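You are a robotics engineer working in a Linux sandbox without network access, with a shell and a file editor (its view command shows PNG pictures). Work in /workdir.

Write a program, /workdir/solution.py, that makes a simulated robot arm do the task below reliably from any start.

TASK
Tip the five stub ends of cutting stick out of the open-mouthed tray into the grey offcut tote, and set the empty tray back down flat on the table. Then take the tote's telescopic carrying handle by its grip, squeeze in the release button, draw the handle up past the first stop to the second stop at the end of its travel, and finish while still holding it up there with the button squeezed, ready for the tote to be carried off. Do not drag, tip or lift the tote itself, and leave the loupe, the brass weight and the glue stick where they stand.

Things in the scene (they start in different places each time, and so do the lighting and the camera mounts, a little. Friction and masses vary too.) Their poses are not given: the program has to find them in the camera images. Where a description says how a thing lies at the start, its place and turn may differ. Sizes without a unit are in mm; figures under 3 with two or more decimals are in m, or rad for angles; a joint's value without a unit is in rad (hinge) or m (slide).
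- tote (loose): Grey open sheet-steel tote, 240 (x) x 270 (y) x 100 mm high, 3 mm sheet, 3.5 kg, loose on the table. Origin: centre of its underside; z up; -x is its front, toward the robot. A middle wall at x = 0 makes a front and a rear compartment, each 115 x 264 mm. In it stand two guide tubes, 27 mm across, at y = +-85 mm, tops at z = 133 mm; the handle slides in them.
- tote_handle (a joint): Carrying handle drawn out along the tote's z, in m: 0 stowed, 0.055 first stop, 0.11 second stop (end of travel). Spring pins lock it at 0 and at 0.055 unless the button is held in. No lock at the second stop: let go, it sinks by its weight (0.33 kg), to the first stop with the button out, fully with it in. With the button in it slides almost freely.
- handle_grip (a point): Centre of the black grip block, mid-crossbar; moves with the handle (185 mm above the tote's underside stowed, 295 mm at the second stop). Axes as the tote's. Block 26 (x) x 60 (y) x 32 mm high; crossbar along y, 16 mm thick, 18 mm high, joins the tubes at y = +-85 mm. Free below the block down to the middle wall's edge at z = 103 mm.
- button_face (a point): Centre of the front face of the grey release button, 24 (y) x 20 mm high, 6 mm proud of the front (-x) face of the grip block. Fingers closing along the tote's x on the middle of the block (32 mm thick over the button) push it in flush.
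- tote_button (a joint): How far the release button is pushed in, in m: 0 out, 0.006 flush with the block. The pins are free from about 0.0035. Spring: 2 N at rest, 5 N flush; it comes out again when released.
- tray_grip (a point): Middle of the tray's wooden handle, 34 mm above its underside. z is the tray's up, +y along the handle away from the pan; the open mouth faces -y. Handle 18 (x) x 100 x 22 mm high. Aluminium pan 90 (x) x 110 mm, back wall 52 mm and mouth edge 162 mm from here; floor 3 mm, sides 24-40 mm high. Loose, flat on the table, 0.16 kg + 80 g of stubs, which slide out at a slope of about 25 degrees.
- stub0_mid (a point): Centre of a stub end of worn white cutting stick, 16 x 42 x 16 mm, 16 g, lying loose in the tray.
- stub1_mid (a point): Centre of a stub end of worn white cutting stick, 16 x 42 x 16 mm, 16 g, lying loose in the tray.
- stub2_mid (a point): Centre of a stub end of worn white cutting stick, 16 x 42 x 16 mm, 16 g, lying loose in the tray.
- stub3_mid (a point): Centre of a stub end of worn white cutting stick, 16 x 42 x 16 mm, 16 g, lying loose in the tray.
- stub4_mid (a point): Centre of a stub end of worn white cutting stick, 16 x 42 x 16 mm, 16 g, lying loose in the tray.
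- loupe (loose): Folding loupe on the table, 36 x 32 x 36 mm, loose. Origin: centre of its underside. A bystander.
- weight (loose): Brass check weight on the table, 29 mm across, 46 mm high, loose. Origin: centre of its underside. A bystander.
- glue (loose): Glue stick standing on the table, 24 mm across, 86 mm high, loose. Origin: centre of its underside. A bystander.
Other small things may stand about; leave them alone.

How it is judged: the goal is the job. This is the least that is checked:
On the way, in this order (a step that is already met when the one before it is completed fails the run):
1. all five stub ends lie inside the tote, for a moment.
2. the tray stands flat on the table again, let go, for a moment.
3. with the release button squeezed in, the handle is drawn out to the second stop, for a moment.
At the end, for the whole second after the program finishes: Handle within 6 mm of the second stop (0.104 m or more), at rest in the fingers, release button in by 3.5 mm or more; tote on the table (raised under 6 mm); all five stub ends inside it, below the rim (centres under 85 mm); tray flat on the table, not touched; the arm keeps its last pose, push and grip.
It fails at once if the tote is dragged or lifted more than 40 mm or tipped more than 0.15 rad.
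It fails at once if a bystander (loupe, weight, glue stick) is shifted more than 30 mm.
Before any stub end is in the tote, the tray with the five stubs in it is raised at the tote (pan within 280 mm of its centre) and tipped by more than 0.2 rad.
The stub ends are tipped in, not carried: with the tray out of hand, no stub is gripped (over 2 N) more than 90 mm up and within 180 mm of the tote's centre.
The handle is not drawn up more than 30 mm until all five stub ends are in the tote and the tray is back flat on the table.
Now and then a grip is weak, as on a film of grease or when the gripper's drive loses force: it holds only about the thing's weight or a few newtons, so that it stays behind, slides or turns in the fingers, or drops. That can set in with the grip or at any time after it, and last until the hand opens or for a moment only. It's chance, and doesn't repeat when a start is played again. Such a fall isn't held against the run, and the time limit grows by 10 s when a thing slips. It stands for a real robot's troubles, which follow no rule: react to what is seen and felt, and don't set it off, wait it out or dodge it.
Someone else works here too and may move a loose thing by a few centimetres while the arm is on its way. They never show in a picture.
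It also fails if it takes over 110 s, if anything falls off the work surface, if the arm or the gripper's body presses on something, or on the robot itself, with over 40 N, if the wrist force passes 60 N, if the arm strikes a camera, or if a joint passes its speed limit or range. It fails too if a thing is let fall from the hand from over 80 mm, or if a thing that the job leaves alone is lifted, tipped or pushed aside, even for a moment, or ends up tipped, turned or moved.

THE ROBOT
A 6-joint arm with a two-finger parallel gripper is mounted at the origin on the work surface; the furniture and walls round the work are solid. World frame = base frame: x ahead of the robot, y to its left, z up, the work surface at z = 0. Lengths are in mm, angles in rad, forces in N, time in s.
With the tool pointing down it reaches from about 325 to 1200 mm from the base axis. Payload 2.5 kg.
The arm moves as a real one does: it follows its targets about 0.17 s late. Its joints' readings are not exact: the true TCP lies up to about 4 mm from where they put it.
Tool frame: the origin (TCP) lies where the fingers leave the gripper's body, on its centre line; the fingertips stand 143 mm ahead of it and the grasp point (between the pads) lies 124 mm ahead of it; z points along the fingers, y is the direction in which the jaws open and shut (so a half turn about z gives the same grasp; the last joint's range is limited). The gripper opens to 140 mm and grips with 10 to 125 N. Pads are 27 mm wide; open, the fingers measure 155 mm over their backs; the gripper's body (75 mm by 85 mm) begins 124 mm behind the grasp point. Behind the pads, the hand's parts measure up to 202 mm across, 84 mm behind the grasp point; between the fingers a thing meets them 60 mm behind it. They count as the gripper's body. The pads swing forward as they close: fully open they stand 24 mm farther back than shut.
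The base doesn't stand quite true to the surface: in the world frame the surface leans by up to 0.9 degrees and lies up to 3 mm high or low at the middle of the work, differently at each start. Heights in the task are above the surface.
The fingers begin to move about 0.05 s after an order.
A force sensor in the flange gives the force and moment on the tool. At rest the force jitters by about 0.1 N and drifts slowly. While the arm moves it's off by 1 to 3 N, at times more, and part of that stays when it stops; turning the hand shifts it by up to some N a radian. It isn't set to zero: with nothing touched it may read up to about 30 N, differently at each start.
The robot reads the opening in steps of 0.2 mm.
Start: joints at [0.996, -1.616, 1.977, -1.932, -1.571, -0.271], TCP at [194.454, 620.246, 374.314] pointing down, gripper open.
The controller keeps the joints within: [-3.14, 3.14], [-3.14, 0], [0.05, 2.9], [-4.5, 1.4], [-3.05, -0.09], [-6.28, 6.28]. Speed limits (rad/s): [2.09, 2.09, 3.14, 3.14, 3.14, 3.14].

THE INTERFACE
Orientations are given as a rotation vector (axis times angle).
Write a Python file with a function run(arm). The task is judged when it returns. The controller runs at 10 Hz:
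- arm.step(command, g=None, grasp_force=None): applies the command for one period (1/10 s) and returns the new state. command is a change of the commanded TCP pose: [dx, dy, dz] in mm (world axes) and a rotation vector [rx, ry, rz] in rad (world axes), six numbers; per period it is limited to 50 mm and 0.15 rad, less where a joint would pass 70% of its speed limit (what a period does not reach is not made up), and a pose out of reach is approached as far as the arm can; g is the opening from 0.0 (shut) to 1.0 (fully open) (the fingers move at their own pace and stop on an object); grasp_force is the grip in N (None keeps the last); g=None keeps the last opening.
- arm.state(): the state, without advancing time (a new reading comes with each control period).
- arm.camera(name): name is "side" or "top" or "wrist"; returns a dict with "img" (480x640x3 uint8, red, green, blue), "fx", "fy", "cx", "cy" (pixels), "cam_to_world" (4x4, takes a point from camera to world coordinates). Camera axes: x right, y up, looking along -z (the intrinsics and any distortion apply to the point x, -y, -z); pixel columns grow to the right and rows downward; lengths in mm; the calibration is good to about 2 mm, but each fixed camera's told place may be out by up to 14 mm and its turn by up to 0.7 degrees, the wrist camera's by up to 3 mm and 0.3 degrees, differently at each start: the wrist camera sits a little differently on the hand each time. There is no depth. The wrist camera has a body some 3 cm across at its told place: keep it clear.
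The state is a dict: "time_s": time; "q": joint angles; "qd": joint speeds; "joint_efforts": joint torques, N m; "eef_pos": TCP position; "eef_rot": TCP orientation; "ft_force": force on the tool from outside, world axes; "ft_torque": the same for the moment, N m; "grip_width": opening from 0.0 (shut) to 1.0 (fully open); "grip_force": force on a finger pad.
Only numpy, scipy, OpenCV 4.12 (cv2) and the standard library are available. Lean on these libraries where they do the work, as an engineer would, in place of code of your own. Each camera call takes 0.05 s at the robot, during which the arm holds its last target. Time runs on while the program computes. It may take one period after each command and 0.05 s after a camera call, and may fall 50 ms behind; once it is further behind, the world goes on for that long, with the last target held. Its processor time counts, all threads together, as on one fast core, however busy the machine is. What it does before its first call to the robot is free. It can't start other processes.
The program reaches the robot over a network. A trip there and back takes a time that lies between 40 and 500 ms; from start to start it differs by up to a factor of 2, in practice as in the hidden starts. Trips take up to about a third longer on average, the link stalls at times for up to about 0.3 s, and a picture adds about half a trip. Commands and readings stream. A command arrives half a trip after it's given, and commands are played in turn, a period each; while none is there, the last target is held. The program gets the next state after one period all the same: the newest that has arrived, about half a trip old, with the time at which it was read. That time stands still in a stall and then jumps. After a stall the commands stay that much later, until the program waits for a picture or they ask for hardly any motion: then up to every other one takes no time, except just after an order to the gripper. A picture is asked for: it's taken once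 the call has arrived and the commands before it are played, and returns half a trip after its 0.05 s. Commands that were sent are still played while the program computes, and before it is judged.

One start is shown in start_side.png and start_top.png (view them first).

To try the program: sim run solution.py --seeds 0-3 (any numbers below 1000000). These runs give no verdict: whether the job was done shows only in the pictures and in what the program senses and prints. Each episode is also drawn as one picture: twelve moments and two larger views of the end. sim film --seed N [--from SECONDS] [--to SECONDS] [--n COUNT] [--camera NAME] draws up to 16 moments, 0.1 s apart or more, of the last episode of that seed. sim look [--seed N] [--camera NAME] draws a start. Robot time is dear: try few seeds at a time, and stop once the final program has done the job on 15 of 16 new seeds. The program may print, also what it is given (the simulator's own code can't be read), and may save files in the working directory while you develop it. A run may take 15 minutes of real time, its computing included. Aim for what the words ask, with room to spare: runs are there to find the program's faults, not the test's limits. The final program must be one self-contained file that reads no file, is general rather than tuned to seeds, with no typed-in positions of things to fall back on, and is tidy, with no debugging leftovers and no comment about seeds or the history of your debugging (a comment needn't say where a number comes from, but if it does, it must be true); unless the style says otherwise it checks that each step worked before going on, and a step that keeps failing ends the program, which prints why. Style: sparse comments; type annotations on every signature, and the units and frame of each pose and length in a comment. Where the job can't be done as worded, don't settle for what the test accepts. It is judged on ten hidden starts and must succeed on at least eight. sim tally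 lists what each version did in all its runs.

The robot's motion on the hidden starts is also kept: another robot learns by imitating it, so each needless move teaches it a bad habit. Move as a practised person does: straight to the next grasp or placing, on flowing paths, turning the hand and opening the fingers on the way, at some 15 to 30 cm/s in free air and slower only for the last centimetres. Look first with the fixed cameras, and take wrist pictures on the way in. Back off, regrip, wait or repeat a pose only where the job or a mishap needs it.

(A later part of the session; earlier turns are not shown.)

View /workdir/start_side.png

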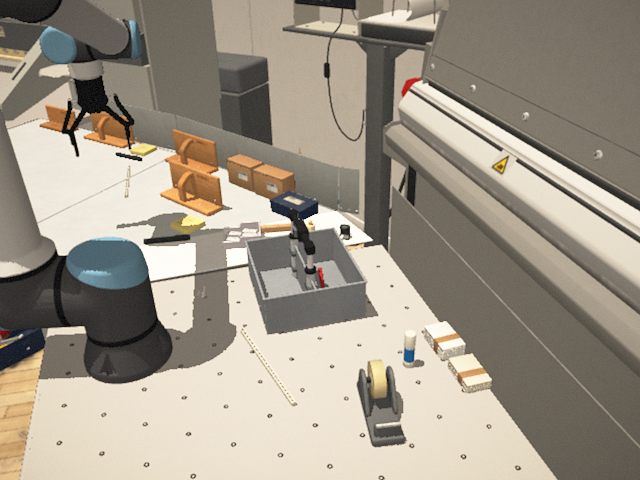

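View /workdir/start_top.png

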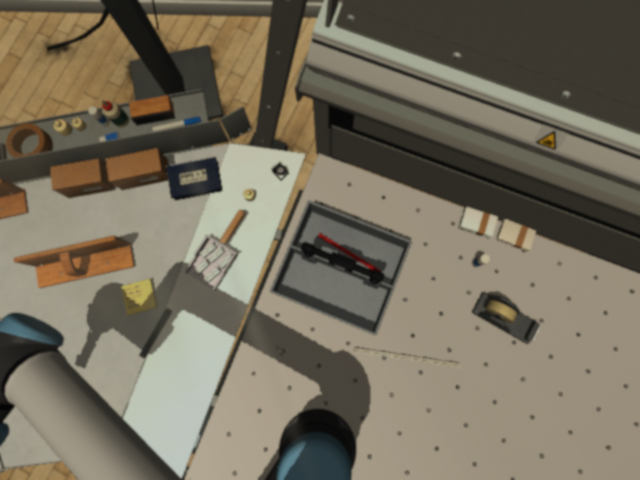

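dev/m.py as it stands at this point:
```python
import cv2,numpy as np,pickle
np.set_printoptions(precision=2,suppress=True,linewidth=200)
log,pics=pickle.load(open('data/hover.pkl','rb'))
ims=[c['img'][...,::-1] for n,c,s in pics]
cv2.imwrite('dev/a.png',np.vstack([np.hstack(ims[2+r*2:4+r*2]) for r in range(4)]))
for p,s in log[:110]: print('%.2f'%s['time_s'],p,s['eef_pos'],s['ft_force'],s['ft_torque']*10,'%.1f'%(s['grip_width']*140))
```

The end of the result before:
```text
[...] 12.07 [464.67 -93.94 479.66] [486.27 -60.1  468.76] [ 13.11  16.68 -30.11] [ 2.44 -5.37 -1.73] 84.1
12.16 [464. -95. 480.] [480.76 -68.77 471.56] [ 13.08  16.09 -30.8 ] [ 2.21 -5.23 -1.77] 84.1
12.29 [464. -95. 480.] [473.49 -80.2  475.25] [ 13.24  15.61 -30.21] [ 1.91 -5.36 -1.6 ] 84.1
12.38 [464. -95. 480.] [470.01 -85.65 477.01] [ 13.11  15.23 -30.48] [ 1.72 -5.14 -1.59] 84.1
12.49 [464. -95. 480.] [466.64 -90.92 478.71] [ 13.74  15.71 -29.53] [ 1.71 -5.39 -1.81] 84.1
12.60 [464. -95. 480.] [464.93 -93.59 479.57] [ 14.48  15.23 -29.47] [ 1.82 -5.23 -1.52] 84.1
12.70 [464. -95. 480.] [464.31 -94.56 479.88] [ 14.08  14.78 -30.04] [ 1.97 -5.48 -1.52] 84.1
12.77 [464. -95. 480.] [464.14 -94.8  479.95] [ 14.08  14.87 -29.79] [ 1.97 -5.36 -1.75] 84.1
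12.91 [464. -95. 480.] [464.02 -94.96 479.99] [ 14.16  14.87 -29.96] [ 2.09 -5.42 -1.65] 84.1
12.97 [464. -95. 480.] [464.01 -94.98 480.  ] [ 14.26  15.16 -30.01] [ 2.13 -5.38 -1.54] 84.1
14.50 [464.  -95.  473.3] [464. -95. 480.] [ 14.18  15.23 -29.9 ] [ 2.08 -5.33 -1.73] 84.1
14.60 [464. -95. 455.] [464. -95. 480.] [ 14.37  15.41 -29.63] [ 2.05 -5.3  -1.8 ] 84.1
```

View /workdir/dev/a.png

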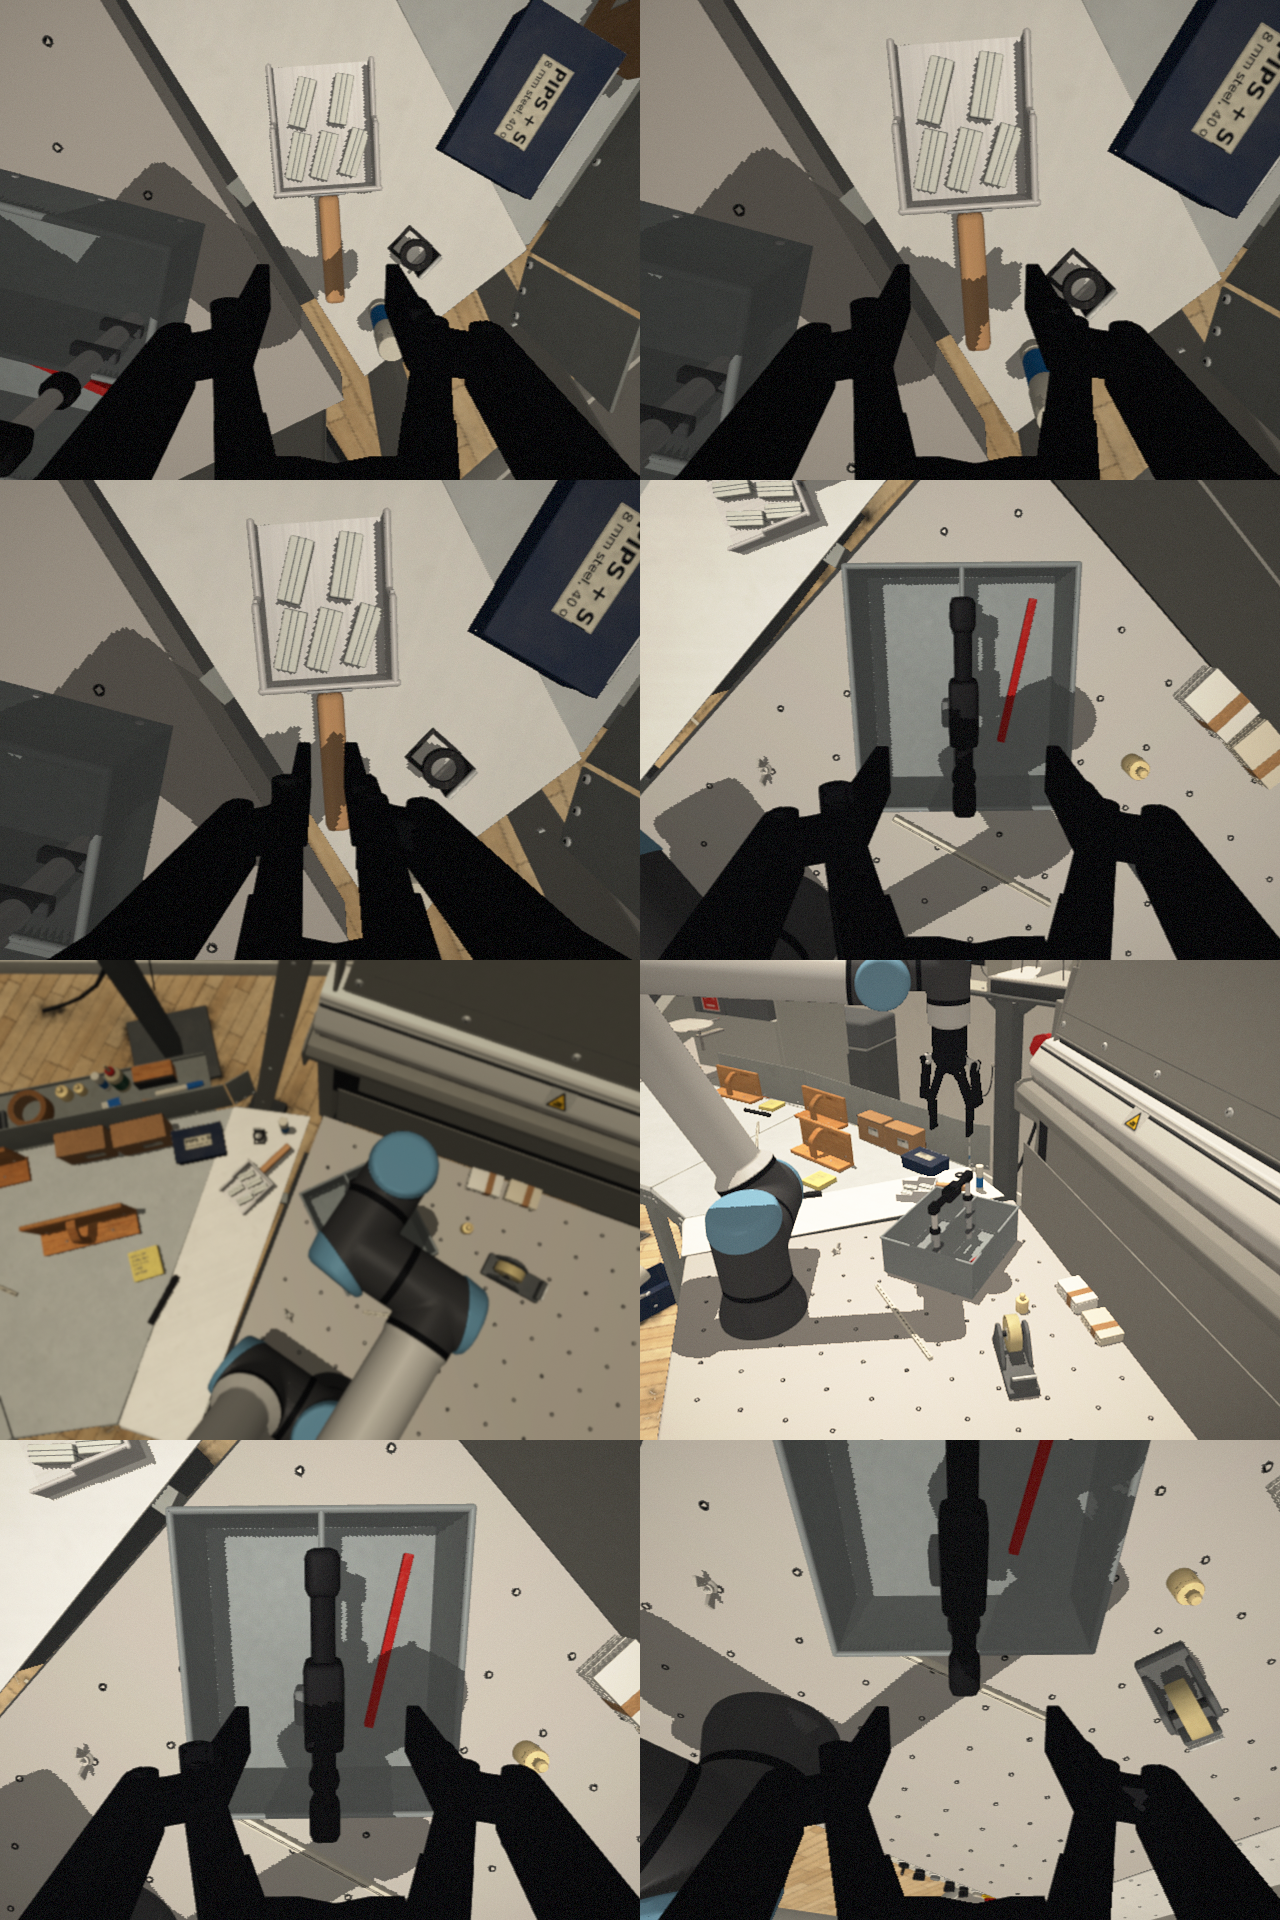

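```bash
cd /workdir; cat > dev/m.py <<'E'
import cv2,numpy as np,pickle
from scipy.spatial.transform import Rotation as R
np.set_printoptions(precision=3,suppress=True,linewidth=200)
log,pics=pickle.load(open('data/hover.pkl','rb'))
ims=[c['img'][...,::-1] for n,c,s in pics]
a=cv2.resize(ims[3][10:370,220:440],None,fx=3,fy=3,interpolation=cv2.INTER_CUBIC)
b=cv2.resize(ims[8][50:410,150:490],None,fx=3,fy=3,interpolation=cv2.INTER_CUBIC)
b=(255*(b/255)**.6).astype(np.uint8)
cv2.imwrite('dev/a.png',np.hstack([a,b]))
for n,c,s in pics:
  if n=='wrist':
    r=R.from_rotvec(s['eef_rot']).as_matrix();T=c['cam_to_world']
    print(r.T@(T[:3,3]-s['eef_pos']),(r.T@T[:3,:3]).ravel())
for p,s in log[::6]:
    r=R.from_rotvec(s['eef_rot']).as_matrix();print(s['time_s'],r.T@s['ft_force'],r.T@s['ft_torque'])
E
python3 dev/m.py
```

View /workdir/dev/a.png

```text
[ 76.681  -0.754 -81.846] [-0.     0.974  0.228  1.     0.    -0.    -0.     0.228 -0.974]
[ 76.684  -0.754 -81.843] [-0.     0.974  0.228  1.     0.    -0.    -0.     0.228 -0.974]
[ 76.684  -0.753 -81.847] [-0.     0.974  0.228  1.     0.    -0.    -0.     0.228 -0.974]
[ 76.682  -0.756 -81.845] [-0.     0.974  0.228  1.     0.    -0.    -0.     0.228 -0.974]
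[ 76.682  -0.754 -81.849] [-0.     0.974  0.228  1.     0.    -0.    -0.     0.228 -0.974]
[ 76.683  -0.754 -81.85 ] [-0.     0.974  0.228  1.     0.    -0.    -0.     0.228 -0.974]
[ 76.682  -0.755 -81.846] [-0.     0.974  0.228  1.     0.    -0.    -0.     0.228 -0.974]
0.85 [19.685  3.48  29.758] [-0.386  0.604  0.179]
1.4417 [19.584  3.144 30.199] [-0.335  0.653  0.201]
2.075 [19.281  4.72  30.323] [-0.379  0.612  0.191]
2.6667 [17.42   7.995 30.289] [-0.559  0.533  0.183]
3.2417 [13.329 10.871 29.418] [-0.678  0.352  0.167]
3.8667 [10.976 12.476 30.427] [-0.693  0.242  0.144]
4.475 [10.567 12.648 30.368] [-0.704  0.236  0.13 ]
5.5417 [10.188 11.939 30.259] [-0.707  0.264  0.133]
6.15 [10.461 12.26  30.372] [-0.713  0.266  0.148]
7.2417 [10.289 12.526 29.528] [-0.705  0.246  0.137]
7.85 [10.352 12.177 29.693] [-0.706  0.25   0.141]
8.4417 [10.707 12.31  29.521] [-0.701  0.27   0.137]
9.45 [10.318 12.201 30.884] [-0.69   0.258  0.123]
10.0833 [10.685 13.178 28.565] [-0.702  0.288  0.132]
10.6833 [11.681 12.775 28.523] [-0.734  0.339  0.136]
11.3083 [17.254  6.523 29.554] [-0.54   0.545  0.191]
11.9 [20.491 -0.821 30.072] [-0.252  0.615  0.213]
12.4917 [19.345 -7.837 29.529] [-0.09   0.558  0.181]
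14.5 [19.285 -7.812 29.895] [-0.037  0.571  0.173]
15.0667 [18.581 -8.138 28.187] [-0.054  0.579  0.157]
15.6917 [18.75  -7.222 30.026] [-0.062  0.579  0.157]
16.7333 [19.573 -8.259 29.166] [-0.055  0.606  0.169]
17.3667 [31.482 -7.174 21.652] [0.019 2.123 0.277]
```

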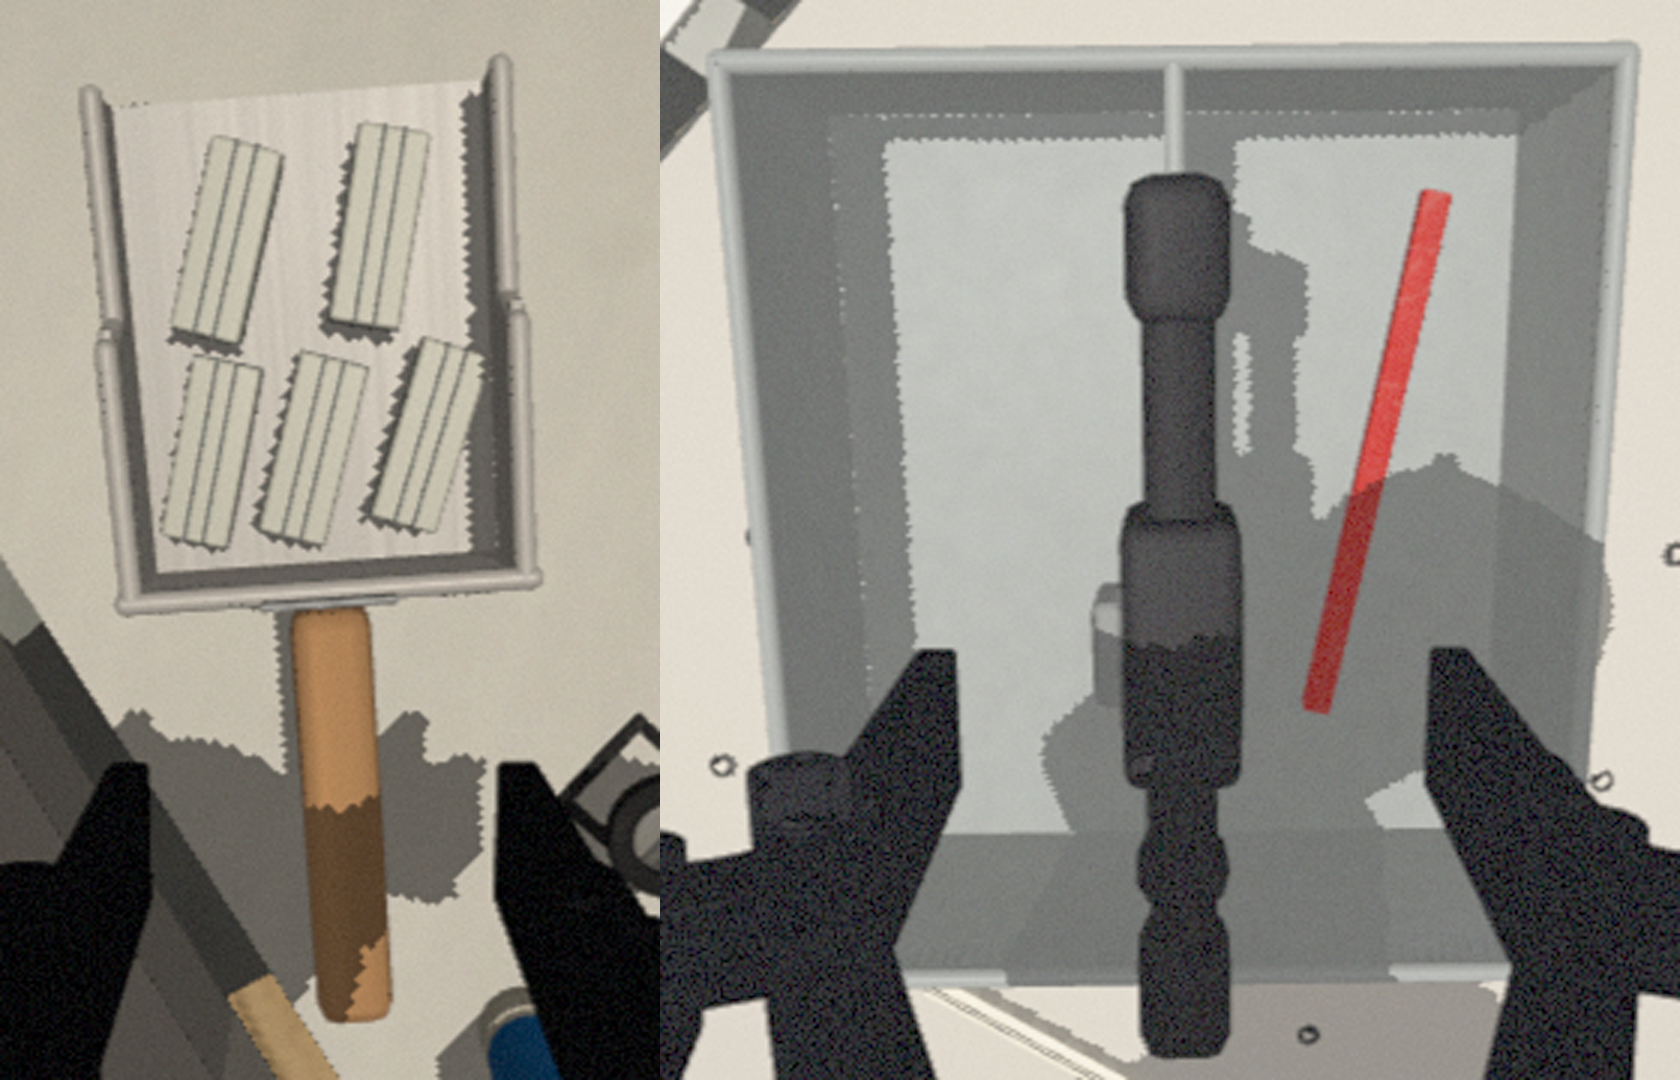

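```bash
cd /workdir; cat > dev/vis.py <<'E'
import itertools
from dataclasses import dataclass
import cv2
import numpy as np
cv2.setNumThreads(1)
Array = np.ndarray
LIGHT, WARM = 0, 1


class View:
    def __init__(self, shot: dict) -> None:
        self.img = shot["img"]
        self.focal = np.array([shot["fx"], shot["fy"]])
        self.centre = np.array([shot["cx"], shot["cy"]])
        self.rot = np.array(shot["cam_to_world"])[:3, :3]
        self.pos = np.array(shot["cam_to_world"])[:3, 3]
        rgb = cv2.GaussianBlur(self.img.astype(np.float32), (0, 0), 0.6) + 10
        self.channels = (cv2.log(cv2.cvtColor(rgb, cv2.COLOR_RGB2GRAY)), cv2.log(rgb[..., 0] / rgb[..., 2]))
        self._slopes = {}

    def project(self, x, y, z):
        k = np.array([[self.focal[0], 0, -self.centre[0]], [0, -self.focal[1], -self.centre[1]], [0, 0, -1]])
        m = k @ self.rot.T
        m = np.c_[m, -m @ self.pos].astype(np.float32)
        u, v, w = (r[0] * x + r[1] * y + (r[2] * z + r[3]) for r in m)
        return (u / w).astype(np.float32), (v / w).astype(np.float32)

    def slopes(self, channel, blur):
        if (channel, blur) not in self._slopes:
            img = cv2.GaussianBlur(self.channels[channel], (0, 0), blur)
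            gx, gy = (cv2.Sobel(img, cv2.CV_32F, *d, scale=blur / 8) for d in ((1, 0), (0, 1)))
            size = cv2.magnitude(gx, gy) + 0.04
            self._slopes[channel, blur] = cv2.merge([gx / size, gy / size])
        return self._slopes[channel, blur]

    def plan(self, channel, xs, ys, z):
        u, v = self.project(*np.meshgrid(xs, ys), z)
        return cv2.remap(self.channels[channel], u, v, cv2.INTER_LINEAR, borderMode=cv2.BORDER_REPLICATE)


class Outline:
    """edges: (x0,y0,x1,y1,z,channel,sign,weight): sign +1 if higher on the left of travel"""
    def __init__(self, edges, pitch):
        rows = []
        for x0, y0, x1, y1, z, channel, sign, weight in edges:
            length = np.hypot(x1 - x0, y1 - y0)
            n = max(2, round(length / pitch))
            for t in (np.arange(n) + 0.5) / n:
                p = [x0 + t * (x1 - x0), y0 + t * (y1 - y0), z, (x1 - x0) / length, (y1 - y0) / length, channel, sign, weight * length / n]
                rows += [p, [-p[0], p[1], z, -p[3], p[4], channel, -sign, p[7]]]
        self.rows = np.array(rows, np.float32)
        self.rows[:, 7] /= self.rows[:, 7].sum()

    def score(self, view, poses, blur):
        poses = np.atleast_2d(poses).astype(np.float32)
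        px, py, pz, yaw = poses.T[:, :, None]
        c, s = np.cos(yaw), np.sin(yaw)
        total = np.zeros(len(poses))
        for channel in np.unique(self.rows[:, 5]):
            x, y, z, tx, ty, _, sign, weight = self.rows[self.rows[:, 5] == channel].T
            wx, wy, wz = px + c * x - s * y, py + s * x + c * y, pz + z
            u, v = view.project(wx, wy, wz)
            u2, v2 = view.project(wx + c * tx - s * ty, wy + s * tx + c * ty, wz)
            du, dv = u2 - u, v2 - v
            norm = cv2.magnitude(du, dv) + 1e-6
            g = cv2.remap(view.slopes(int(channel), blur), u, v, cv2.INTER_LINEAR)
            across = (g[..., 0] * dv - g[..., 1] * du) / norm
            along = (g[..., 0] * du + g[..., 1] * dv) / norm
            total += (np.where(sign == 0, np.abs(across), sign * across) - np.abs(along)) @ weight
        return total


def lattice(*axes):
    return np.stack(np.meshgrid(*axes), -1).reshape(-1, len(axes))

def polish(view, outline, pose, step, blurs, free_z):
    for blur in blurs:
        moves = lattice([0, -1, 1], [0, -1, 1], [0, -2, 2] if free_z else [0], [0, -0.01, 0.01]) * step
        for _ in range(5):
            scores = outline.score(view, pose + moves, blur)
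            pose = pose + moves[scores.argmax()]
            if scores.argmax() == 0:
                break
        step /= 2
    return pose, scores.max()

TRAY = Outline([
    (9, -46, 9, 46, 41, WARM, 1, 2), (7, 50, 0, 50, 41, WARM, 1, 4), (0, -50, 7, -50, 43, WARM, 1, 4),
    (46, -160, 46, -110, 24, LIGHT, 0, 1), (46, -104, 46, -54, 40, LIGHT, 0, 1),
    (41.3, -160, 41.3, -110, 24, LIGHT, 0, 1), (41.3, -104, 41.3, -58, 40, LIGHT, 0, 1),
    (44, -51.2, 14, -51.2, 40, LIGHT, 0, 1), (40, -55.8, 0, -55.8, 40, LIGHT, 0, 1)], 12)
TOTE = Outline([
    (121, -132, 121, 132, 100, LIGHT, 0, 1), (116, -128, 116, 128, 100, LIGHT, -1, .5),
    (118, 136, 0, 136, 100, LIGHT, 0, 1), (114, 131, 6, 131, 100, LIGHT, -1, .5),
    (0, -136, 118, -136, 100, LIGHT, 0, 1), (6, -131, 114, -131, 100, LIGHT, -1, .5),
    (13, -27, 13, 27, 196, LIGHT, -1, 2), (8, 33, 8, 70, 190, LIGHT, -1, 2), (8, -70, 8, -33, 190, LIGHT, -1, 2)], 20)

def bars(view, channel, sign, z, length, width, count):
    xs, ys = np.arange(200, 900, 5.), np.arange(-550, 650, 5.)
    plan = sign * view.plan(channel, xs, ys, z)
    yaws = np.arange(0, np.pi, np.pi / 18)
    r = np.arange(-(length // 10) - 4, length // 10 + 5) * 5.
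    gx, gy = np.meshgrid(r, r)
    best = []
    for yaw in yaws:
        a, b = gx * np.cos(yaw) + gy * np.sin(yaw), gy * np.cos(yaw) - gx * np.sin(yaw)
        sides = []
        for side in (-1, 1):
            k = [np.exp(-(((a - o) / (0.45 * width)) ** 2)) * (np.abs(b) < length / 2) for o in (0, side * width)]
            sides.append(cv2.filter2D(plan, -1, k[0] / k[0].sum() - k[1] / k[1].sum()))
        best.append(np.minimum(*sides))
    best = np.array(best)
    top = best.max(0)
    iy, ix = np.nonzero(top == cv2.dilate(top, np.ones((7, 7))))
    order = np.argsort(-top[iy, ix])[:count]
    iy, ix = iy[order], ix[order]
    return np.c_[xs[ix], ys[iy], 0 * ix, yaws[best[:, iy, ix].argmax(0)]]

def find(view, outline, guesses):
    fits = []
    for g in guesses:
        c, s = np.cos(g[3]), np.sin(g[3])
        poses = g + np.outer(np.arange(-24, 25, 6), [-s, c, 0, 0])
        poses = (poses[:, None] + np.outer([-.06, 0, .06], [0, 0, 0, 1])).reshape(-1, 4)
        sc = outline.score(view, poses, 1.0)
        fits.append((sc.max(), poses[sc.argmax()]))
    fits.sort(key=lambda f: -f[0])
    res = [polish(view, outline, p, 3, (1., 1.), False) for _, p in fits[:5]]
    return sorted(res, key=lambda f: -f[1])

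def track(view, outline, prior, reach, turn):
    span = np.arange(-reach, reach + 1, 6)
    poses = prior + lattice(span, span, [0], np.arange(-turn, turn + .01, .06))
    sc = outline.score(view, poses, 3.0)
    return polish(view, outline, poses[sc.argmax()], 2, (2., 1., 1., 1.), True)

def draw(view, outline, pose, im, k=1):
    x, y, z = outline.rows[:, :3].T
    c, s = np.cos(pose[3]), np.sin(pose[3])
    u, v = view.project(pose[0] + c * x - s * y, pose[1] + s * x + c * y, z + pose[2])
    for a, b in zip(u, v): cv2.circle(im, (int(((a+.5)*k-.5) * 16), int(((b+.5)*k-.5) * 16)), 12, (0, 255, 0), -1, cv2.LINE_AA, 4)
E
for s in $(seq 16 47); do sim look --seed $s --camera top; done | tail -1
cat > dev/t1.py <<'E'
import sys,pickle,time;sys.path.insert(0,'dev')
from vis import *
np.set_printoptions(precision=2,suppress=True,linewidth=200)
log,pics=pickle.load(open('data/hover.pkl','rb'))
out=[]
for i in range(5,53):
    c=dict(pics[0][1]);im=cv2.imread(f'pics/look_{i}.png');c['img']=im[...,::-1].copy()
    t=time.process_time();v=View(c)
    g=bars(v,WARM,1,42,100,18,12);a=find(v,TRAY,np.r_[g,g+[0,0,0,np.pi]])
    b=find(v,TOTE,bars(v,LIGHT,-1,192,190,24,10))
    t=time.process_time()-t
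    oth=lambda a:max([s for p,s in a if np.hypot(*(p-a[0][0])[:2])>15 or abs(p[3]-a[0][0][3])>1]+[0])
    print(i-5,a[0][0],'%.2f %.2f'%(a[0][1],oth(a)),b[0][0]-[0,0,0,np.pi],'%.2f %.2f'%(b[0][1],oth(b)),'%.2f'%t)
    draw(v,TRAY,a[0][0],im);draw(v,TOTE,b[0][0],im);out.append(im[130:360,160:480])
cv2.imwrite('dev/b.png',np.vstack([np.hstack(out[r*6:r*6+6]) for r in range(8)]))
o=[]
for i,ol,p in[(2,TRAY,[635,136,0,-2.43]),(3,TRAY,[635,136,0,-2.43]),(5,TOTE,[464,-95,0,-1.13]),(8,TOTE,[464,-95,0,-1.13]),(9,TOTE,[464,-95,0,-1.13])]:
    t=time.process_time();v=View(pics[i][1]);p,s=track(v,ol,np.array(p),60,.24);print(p,s,time.process_time()-t)
    im=cv2.resize(v.img[...,::-1],None,fx=2,fy=2);draw(v,ol,p,im,2);o.append(im[:860,280:1000])
cv2.imwrite('dev/a.png',np.hstack([o[1],o[3]]))
E
python3 dev/t1.py
```

View /workdir/dev/a.png

View /workdir/dev/b.png

```text
picture: /workdir/pics/look_52.png
0 [641.5 140.    0.    3.9] 0.62 0.42 [463.   -96.5    0.    -1.14] 0.71 0.21 0.21
1 [545.  310.    0.    5.6] 0.55 0.36 [609.   -74.7    0.    -0.51] 0.39 0.17 0.19
2 [440.   258.     0.     1.78] 0.59 0.40 [615.83 537.14   0.    -2.97] 0.17 0.14 0.19
3 [550.86 294.6    0.     5.6 ] 0.58 0.35 [ 508.46 -102.41    0.     -0.23] 0.67 0.34 0.18
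4 [390.4  214.14   0.     2.19] 0.52 0.37 [514.   -86.     0.    -0.54] 0.66 0.40 0.19
5 [592.91 233.96   0.     4.54] 0.57 0.36 [533.69 -60.79   0.    -0.81] 0.55 0.45 0.18
6 [536.5  321.5    0.     5.79] 0.50 0.35 [ 566.1  -182.64    0.     -0.84] 0.35 0.17 0.18
7 [536.5  400.     0.     0.04] 0.57 0.42 [534.5  -29.     0.    -0.84] 0.59 0.43 0.18
8 [483.96 182.91   0.     3.33] 0.49 0.36 [604.33 547.14   0.    -2.95] 0.21 0.19 0.18
9 [528.5  283.5    0.     5.19] 0.56 0.40 [ 555.5  -255.8     0.     -0.61] 0.39 0.17 0.18
10 [430.   230.     0.     3.36] 0.49 0.38 [469.5  -39.5    0.    -0.49] 0.66 0.38 0.18
11 [430.   176.5    0.     2.97] 0.50 0.35 [ 497.39 -253.07    0.     -0.93] 0.27 0.20 0.18
12 [426.5  255.     0.     1.83] 0.53 0.38 [482.6  -27.64   0.    -0.9 ] 0.58 0.40 0.18
13 [649.09 227.54   0.     4.6 ] 0.55 0.30 [562.39 -62.07   0.    -0.81] 0.54 0.36 0.18
14 [300.  366.5   0.    1. ] 0.57 0.42 [521.5  -90.     0.    -3.25] 0.62 0.62 0.18
15 [507.2  220.     0.     4.22] 0.56 0.38 [ 581.5  -140.5     0.     -0.92] 0.36 0.18 0.18
16 [553.09 249.04   0.     4.48] 0.59 0.42 [609.95 -69.14   0.    -0.32] 0.32 0.19 0.18
17 [388.   233.5    0.     1.78] 0.54 0.35 [ 597.39 -165.07    0.     -0.8 ] 0.34 0.16 0.18
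18 [513.   297.2    0.     5.76] 0.57 0.42 [ 505.32 -117.42    0.     -1.37] 0.74 0.33 0.18
19 [618.   245.     0.     4.68] 0.54 0.40 [499.5  -39.5    0.    -0.92] 0.65 0.41 0.18
20 [394.09 236.96   0.     1.72] 0.59 0.32 [ 500.83 -110.14    0.     -0.34] 0.59 0.37 0.18
21 [450.36 252.95   0.     1.92] 0.53 0.36 [ 549.79 -185.93    0.     -0.86] 0.39 0.21 0.18
22 [539.36 317.95   0.     5.08] 0.53 0.37 [ 434.5  -108.      0.     -0.52] 0.72 0.40 0.18
23 [488.1  397.36   0.     5.4 ] 0.57 0.41 [485.   -72.     0.    -0.81] 0.67 0.17 0.17
24 [643.86 178.4    0.     3.81] 0.57 0.35 [ 537.21 -221.81    0.     -0.64] 0.40 0.22 0.18
25 [488.5  342.     0.     5.89] 0.55 0.33 [665.34 416.41   0.    -2.82] 0.19 0.17 0.17
26 [540.   300.     0.     5.44] 0.57 0.29 [ 445.   -117.      0.     -0.41] 0.71 0.20 0.18
27 [546.5  233.5    0.     2.91] 0.56 0.36 [ 551.36 -131.4     0.     -0.61] 0.40 0.20 0.18
28 [405.   326.5    0.     1.54] 0.56 0.34 [ 597.69 -100.29    0.     -0.92] 0.34 0.19 0.18
29 [396.14 354.6    0.     0.65] 0.56 0.39 [ 509.5  -104.5     0.     -0.57] 0.63 0.36 0.17
30 [415.   201.5    0.     3.38] 0.52 0.34 [642.33 524.64   0.    -3.  ] 0.19 0.19 0.17
31 [546.5  342.     0.     0.42] 0.61 0.35 [628.37 546.23   0.    -3.01] 0.17 0.16 0.18
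32 [428.  288.5   0.    1.3] 0.55 0.39 [ 567.6  -174.14    0.     -0.87] 0.43 0.22 0.18
33 [389.3  223.5    0.     2.08] 0.50 0.43 [ 462.5  -102.5     0.     -1.03] 0.62 0.24 0.17
34 [565.  241.5   0.    4.6] 0.53 0.35 [ 576.   -197.5     0.     -0.86] 0.36 0.16 0.17
35 [566.5  213.     0.     3.88] 0.56 0.39 [493.55 -45.86   0.    -0.32] 0.70 0.38 0.18
36 [503.86 282.6    0.     5.48] 0.55 0.40 [ 572.89 -160.57    0.     -0.83] 0.32 0.18 0.17
37 [490.   305.     0.     5.71] 0.53 0.37 [ 481.   -146.5     0.     -0.49] 0.62 0.34 0.17
38 [463.5  145.     0.     2.37] 0.50 0.39 [ 494.5  -104.5     0.     -0.62] 0.65 0.30 0.17
39 [543.   335.     0.     5.02] 0.55 0.39 [ 527.6  -129.14    0.     -0.95] 0.73 0.35 0.17
40 [486.04 174.41   0.     2.95] 0.54 0.39 [ 462.   -106.      0.     -1.16] 0.65 0.17 0.17
41 [493.5  293.5    0.     3.03] 0.55 0.38 [ 434.   -117.5     0.     -0.43] 0.59 0.44 0.17
42 [508.5  298.     0.     4.65] 0.61 0.35 [620.37 539.23   0.    -3.  ] 0.17 0.15 0.18
43 [535.   243.5    0.     4.49] 0.56 0.40 [471.   -80.     0.    -0.25] 0.69 0.38 0.18
44 [538.7  366.5    0.     5.22] 0.57 0.34 [694.08 555.18   0.    -2.92] 0.22 0.22 0.17
45 [357.86 272.95   0.     1.9 ] 0.55 0.39 [601.42 543.32   0.    -2.97] 0.18 0.15 0.18
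46 [458.96 374.41   0.     0.08] 0.54 0.39 [ 600.9  -135.78    0.     -0.5 ] 0.33 0.18 0.18
47 [510.   310.     0.     5.89] 0.54 0.45 [ 481.72 -113.6     0.     -1.24] 0.74 0.38 0.18
[638.   141.25  -3.    -2.34] 0.6458303928375244 0.02714799099999965
[638.   142.5    4.5   -2.37] 0.6447955071926117 0.02638264999999862
[460.   -95.75   8.    -1.13] 0.5421298146247864 0.02980879200000075
[462.5  -94.    13.    -1.12] 0.5472133159637451 0.030294692000000012
[462.   -95.     7.5   -1.12] 0.4468127191066742 0.03023077099999938
```

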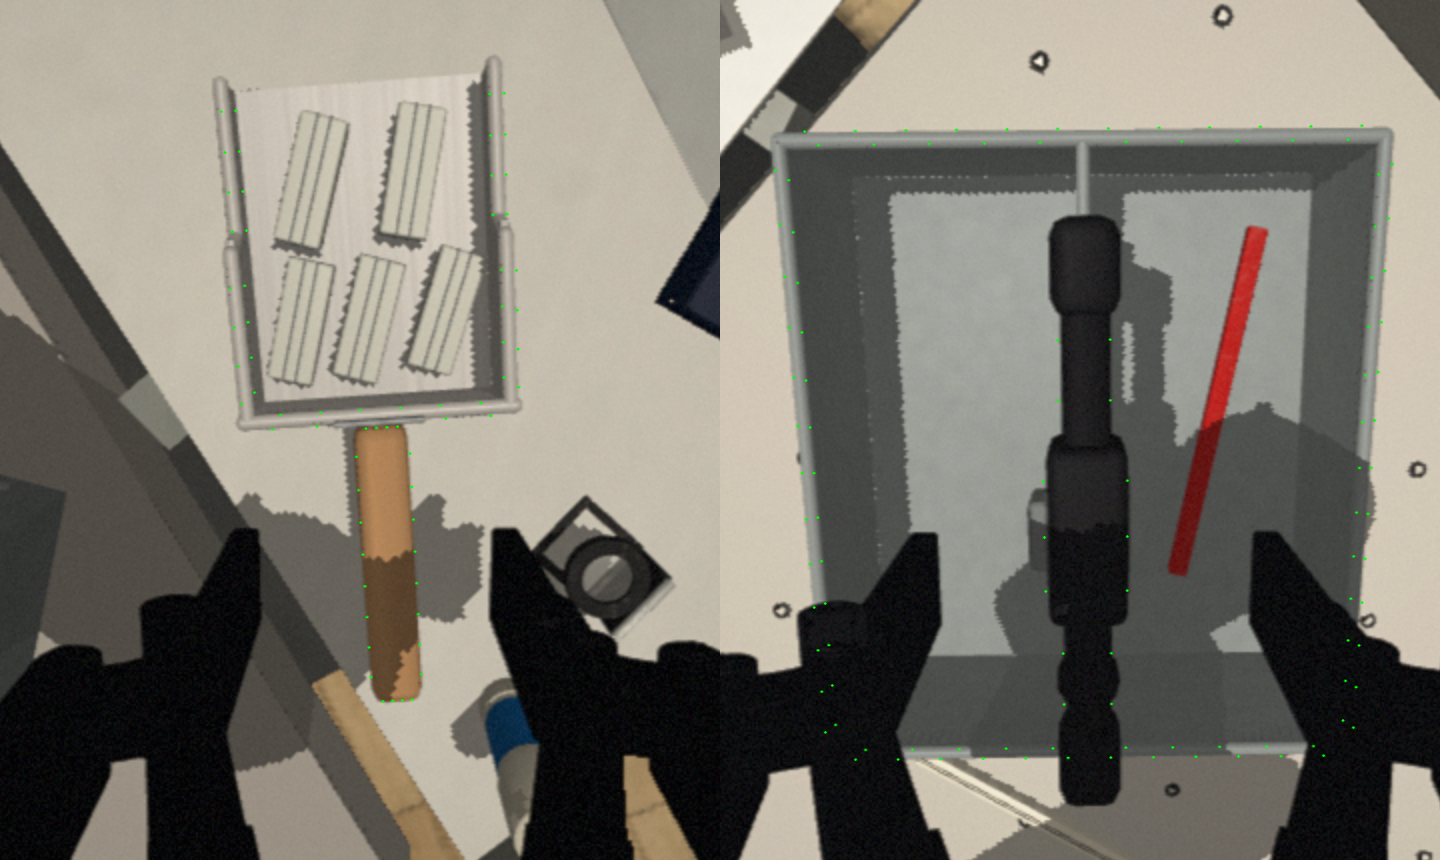

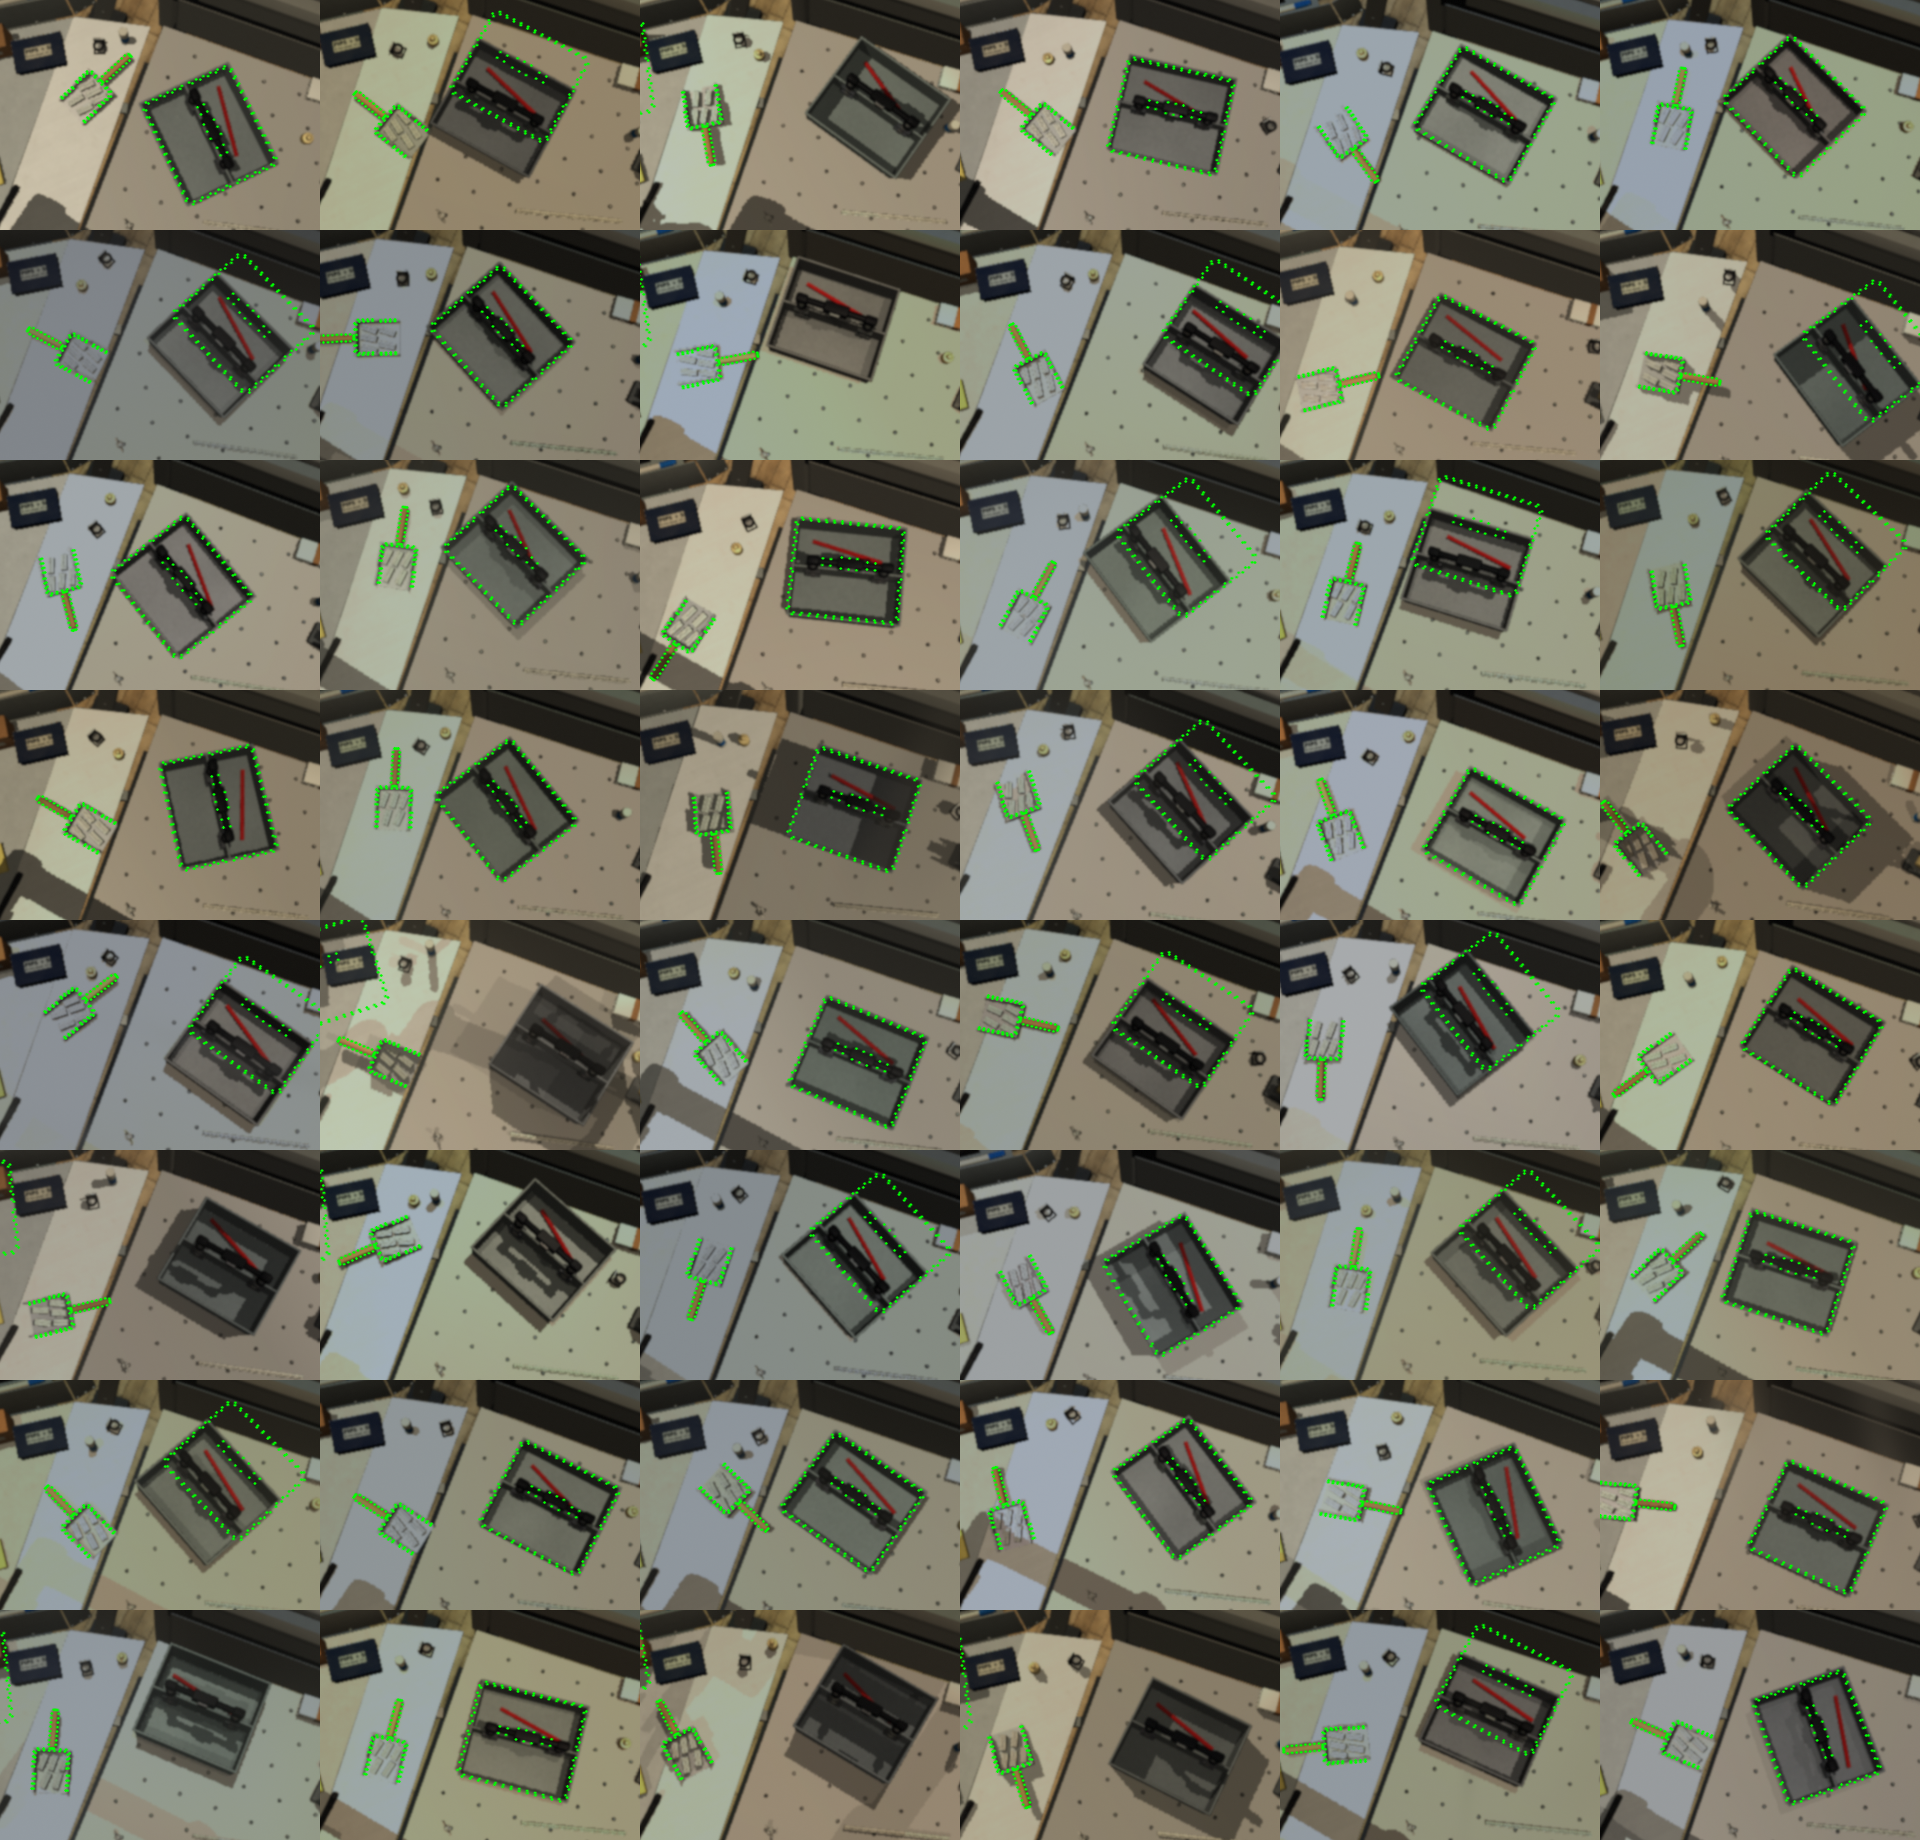

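```bash
cd /workdir; cat > dev/t2.py <<'E'
import sys,pickle,time;sys.path.insert(0,'dev')
from vis import *
from scipy.signal import find_peaks
np.set_printoptions(precision=2,suppress=True,linewidth=200)
log,pics=pickle.load(open('data/hover.pkl','rb'))
def prof(i,pose,z,axis,rng,oth,ch=0):
    v=View(pics[i][1]);a=np.arange(*rng,.1);b=np.linspace(*oth,30)
    A,B=np.meshgrid(a,b);x,y=(A,B) if axis==0 else (B,A)
    c,s=np.cos(pose[3]),np.sin(pose[3]);u,w=v.project(pose[0]+c*x-s*y,pose[1]+s*x+c*y,z)
    p=np.exp(cv2.remap(v.channels[ch],u,w,cv2.INTER_CUBIC)).mean(0);g=np.gradient(cv2.GaussianBlur(p[None],(0,0),3)[0])*10
    k,_=find_peaks(abs(g),height=.12*abs(g).max(),distance=10)
    print(i,'camz %.0f'%v.pos[2],'z',z,'xy'[axis],' '.join('%.1f(%+.0f)'%(a[j],g[j]*(1 if ch==0 else 20)) for j in k))
T=[462,-95,0,-1.122]
for i in(5,8):
    prof(i,T,100,0,(-135,135),(112,122)); prof(i,T,100,0,(-135,135),(20,40));prof(i,T,100,1,(-150,150),(-50,-30));prof(i,T,100,1,(-150,150),(30,45))
    prof(i,T,198,0,(-30,30),(15,24));prof(i,T,198,0,(-30,30),(-24,-15));prof(i,T,192,0,(-30,30),(45,60));prof(i,T,192,0,(-30,30),(78,90));prof(i,T,198,1,(-130,130),(9.5,11))
T=[638,142,0,-2.365]
for i in(2,3):
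    prof(i,T,24,0,(-55,55),(-155,-145));prof(i,T,40,0,(-55,55),(-80,-60));prof(i,T,40,1,(-65,-40),(20,35));prof(i,T,43,0,(-20,20),(-40,-10),1);prof(i,T,43,1,(-60,60),(-4,4),1)
E
python3 dev/t2.py
```

```text
5 camz 562 z 100 x -126.6(-22) -120.9(-23) -83.5(+14) -77.1(+4) -19.5(+4) -4.5(+6) -2.2(+12) 0.9(-26) 16.3(+12) 19.0(+4) 33.9(+4) 96.5(-15) 118.2(+24) 119.2(+19) 121.9(-9) 124.3(+31)
5 camz 562 z 100 x -126.7(-21) -120.8(-22) -84.0(+30) -10.3(-44) 9.3(+27) 16.1(+22) 20.3(-18) 34.6(+19) 39.2(+7) 53.4(-16) 54.4(-17) 63.4(+14) 64.4(+15) 96.2(-26) 117.7(+22) 121.5(-8) 123.8(+27)
5 camz 562 z 100 y -141.4(-37) -137.1(-7) -135.8(-9) -96.8(+26) 116.7(-36) 124.5(-8) 132.8(+26) 134.8(+17) 136.7(-11) 139.1(+33)
5 camz 562 z 100 y -141.6(-13) -56.4(-7) -26.9(+6) -3.4(+11) 25.6(+11) 42.5(+4) 59.1(-4) 61.2(-5) 82.3(+10) 84.2(+7) 116.3(-33) 123.4(-7) 132.6(+30) 136.5(-9) 138.6(+31)
5 camz 562 z 198 x -13.4(-62) 12.8(+27)
5 camz 562 z 198 x -13.5(-54) 12.8(+26) 29.4(-8)
5 camz 562 z 192 x -8.5(-56) 7.7(+35) 13.1(+34) 16.6(-33) 27.7(+34)
5 camz 562 z 192 x -11.4(-62) 10.9(+29) 16.7(+15) 29.4(+8)
5 camz 562 z 198 y -119.8(+18) -118.3(+26) -95.9(-35) -94.9(-48) -89.6(-8) -70.2(+6) -63.3(-7) -55.8(+8) -32.2(-30) -10.6(+6) -5.9(+6) 25.3(-9) 30.2(+28) 71.7(-8) 73.8(-11) 94.0(+15) 114.1(-11) 121.3(+38) 124.2(-10) 125.8(+47)
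8 camz 462 z 100 x -134.0(+13) -132.2(+15) -130.5(+11) -126.9(-30) -124.9(+7) -120.9(-26) -95.3(+5) -80.0(+14) -77.1(+7) -75.5(-5) -69.8(+6) -66.6(+5) -64.8(-5) -62.6(+7) -60.9(-6) -59.3(+5) -57.5(-6) -43.5(+6) -36.1(+6) -28.9(+5) -14.9(+5) -7.8(+8) -6.3(-7) -3.1(+20) 1.1(-29) 16.4(+9) 57.4(+5) 59.3(-6) 61.0(+5) 62.8(-5) 64.8(+6) 66.5(-6) 68.2(+5) 69.9(-6) 71.8(+6) 75.2(+6) 77.0(-7) 92.7(-13) 118.7(+27) 122.9(-15) 125.0(+39)
8 camz 462 z 100 x -126.9(-27) -121.1(-25) -79.8(+38) -11.3(-64) 10.2(+31) 15.5(+21) 19.5(-19) 33.3(+23) 38.0(+11) 50.9(-19) 61.2(+17) 92.3(-34) 118.2(+26) 122.4(-11) 124.5(+37)
8 camz 462 z 100 y -142.8(-63) -89.4(+24) 114.9(-44) 121.7(-11) 132.6(+32) 134.9(+19) 136.8(-14) 139.0(+42)
8 camz 462 z 100 y -142.7(-15) -51.1(-7) 8.7(+11) 27.4(+10) 58.0(+6) 60.9(-8) 72.0(+5) 82.1(+11) 114.6(-39) 121.4(-14) 132.3(+33) 136.5(-12) 138.4(+41)
8 camz 462 z 198 x -13.2(-74) 13.2(+39)
8 camz 462 z 198 x -29.1(-14) -26.7(-10) -24.7(-6) -13.4(-37) 13.1(+40)
8 camz 462 z 192 x -8.0(-90) 7.9(+41) 11.9(+45) 14.9(-42) 25.0(+49)
8 camz 462 z 192 x -11.1(-95) 11.2(+44) 15.3(+23)
8 camz 462 z 198 y -128.3(-17) -125.8(+24) -96.3(-19) -68.7(+9) -54.9(-8) -33.3(-37) -4.4(+9) 1.7(+8) 29.2(+10) 30.9(+37) 71.1(-12) 72.7(-20) 92.9(+17) 94.3(+17) 96.7(+7) 109.1(+8) 110.1(-25) 117.9(+46) 119.3(+23) 120.8(-19) 122.2(+62)
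2 camz 412 z 24 x -46.5(-21) -44.8(+14) -42.1(-39) -39.6(+10) -35.7(+54) -28.1(-12) -22.9(-14) -20.7(+14) -18.5(-13) -16.4(+15) -12.4(-19) -9.3(+25) 4.3(-15) 6.4(+11) 10.1(-12) 12.3(+9) 14.5(-12) 16.9(+12) 19.8(-9) 22.7(+11) 41.5(-53) 43.6(+38) 46.5(-28) 48.6(+33)
2 camz 412 z 40 x -46.7(-17) -44.9(+13) -41.9(-42) -39.2(+12) -32.6(+47) -20.9(-7) -13.4(-12) -10.8(+9) -8.0(+11) 9.5(+7) 11.9(-10) 15.7(+16) 18.2(-9) 24.3(-6) 32.1(+8) 33.9(-8) 39.4(-52) 42.7(+40) 45.9(-25) 48.0(+34)
2 camz 412 z 40 y -63.7(+21) -59.4(-53) -55.8(+42) -52.3(-33) -50.2(+44)
2 camz 412 z 43 x -8.3(+9) 8.9(-8)
2 camz 412 z 43 y -50.2(+10) 49.9(-8)
3 camz 322 z 24 x -46.7(-24) -45.0(+22) -41.9(-42) -39.6(+15) -35.3(+61) -27.9(-14) -22.7(-20) -20.9(+19) -18.5(-19) -16.3(+19) -12.2(-17) -9.6(+26) 4.4(-21) 6.1(+16) 9.9(-14) 12.3(+13) 14.4(-12) 17.0(+13) 22.3(+11) 41.2(-70) 43.5(+44) 46.7(-28) 48.5(+32)
3 camz 322 z 40 x -46.9(-22) -45.3(+16) -42.1(-42) -38.2(+12) -31.9(+52) -29.4(-7) -13.0(-13) -10.1(+10) -8.0(+11) 1.2(-8) 9.6(+9) 11.5(-13) 15.8(+18) 17.9(-10) 38.5(-60) 42.7(+42) 46.0(-21) 47.8(+31)
3 camz 322 z 40 y -64.2(+16) -60.3(-63) -55.7(+46) -52.6(-30) -50.8(+38)
3 camz 322 z 43 x -8.6(+10) 9.0(-10)
3 camz 322 z 43 y -50.1(+12) 51.0(-9)
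```

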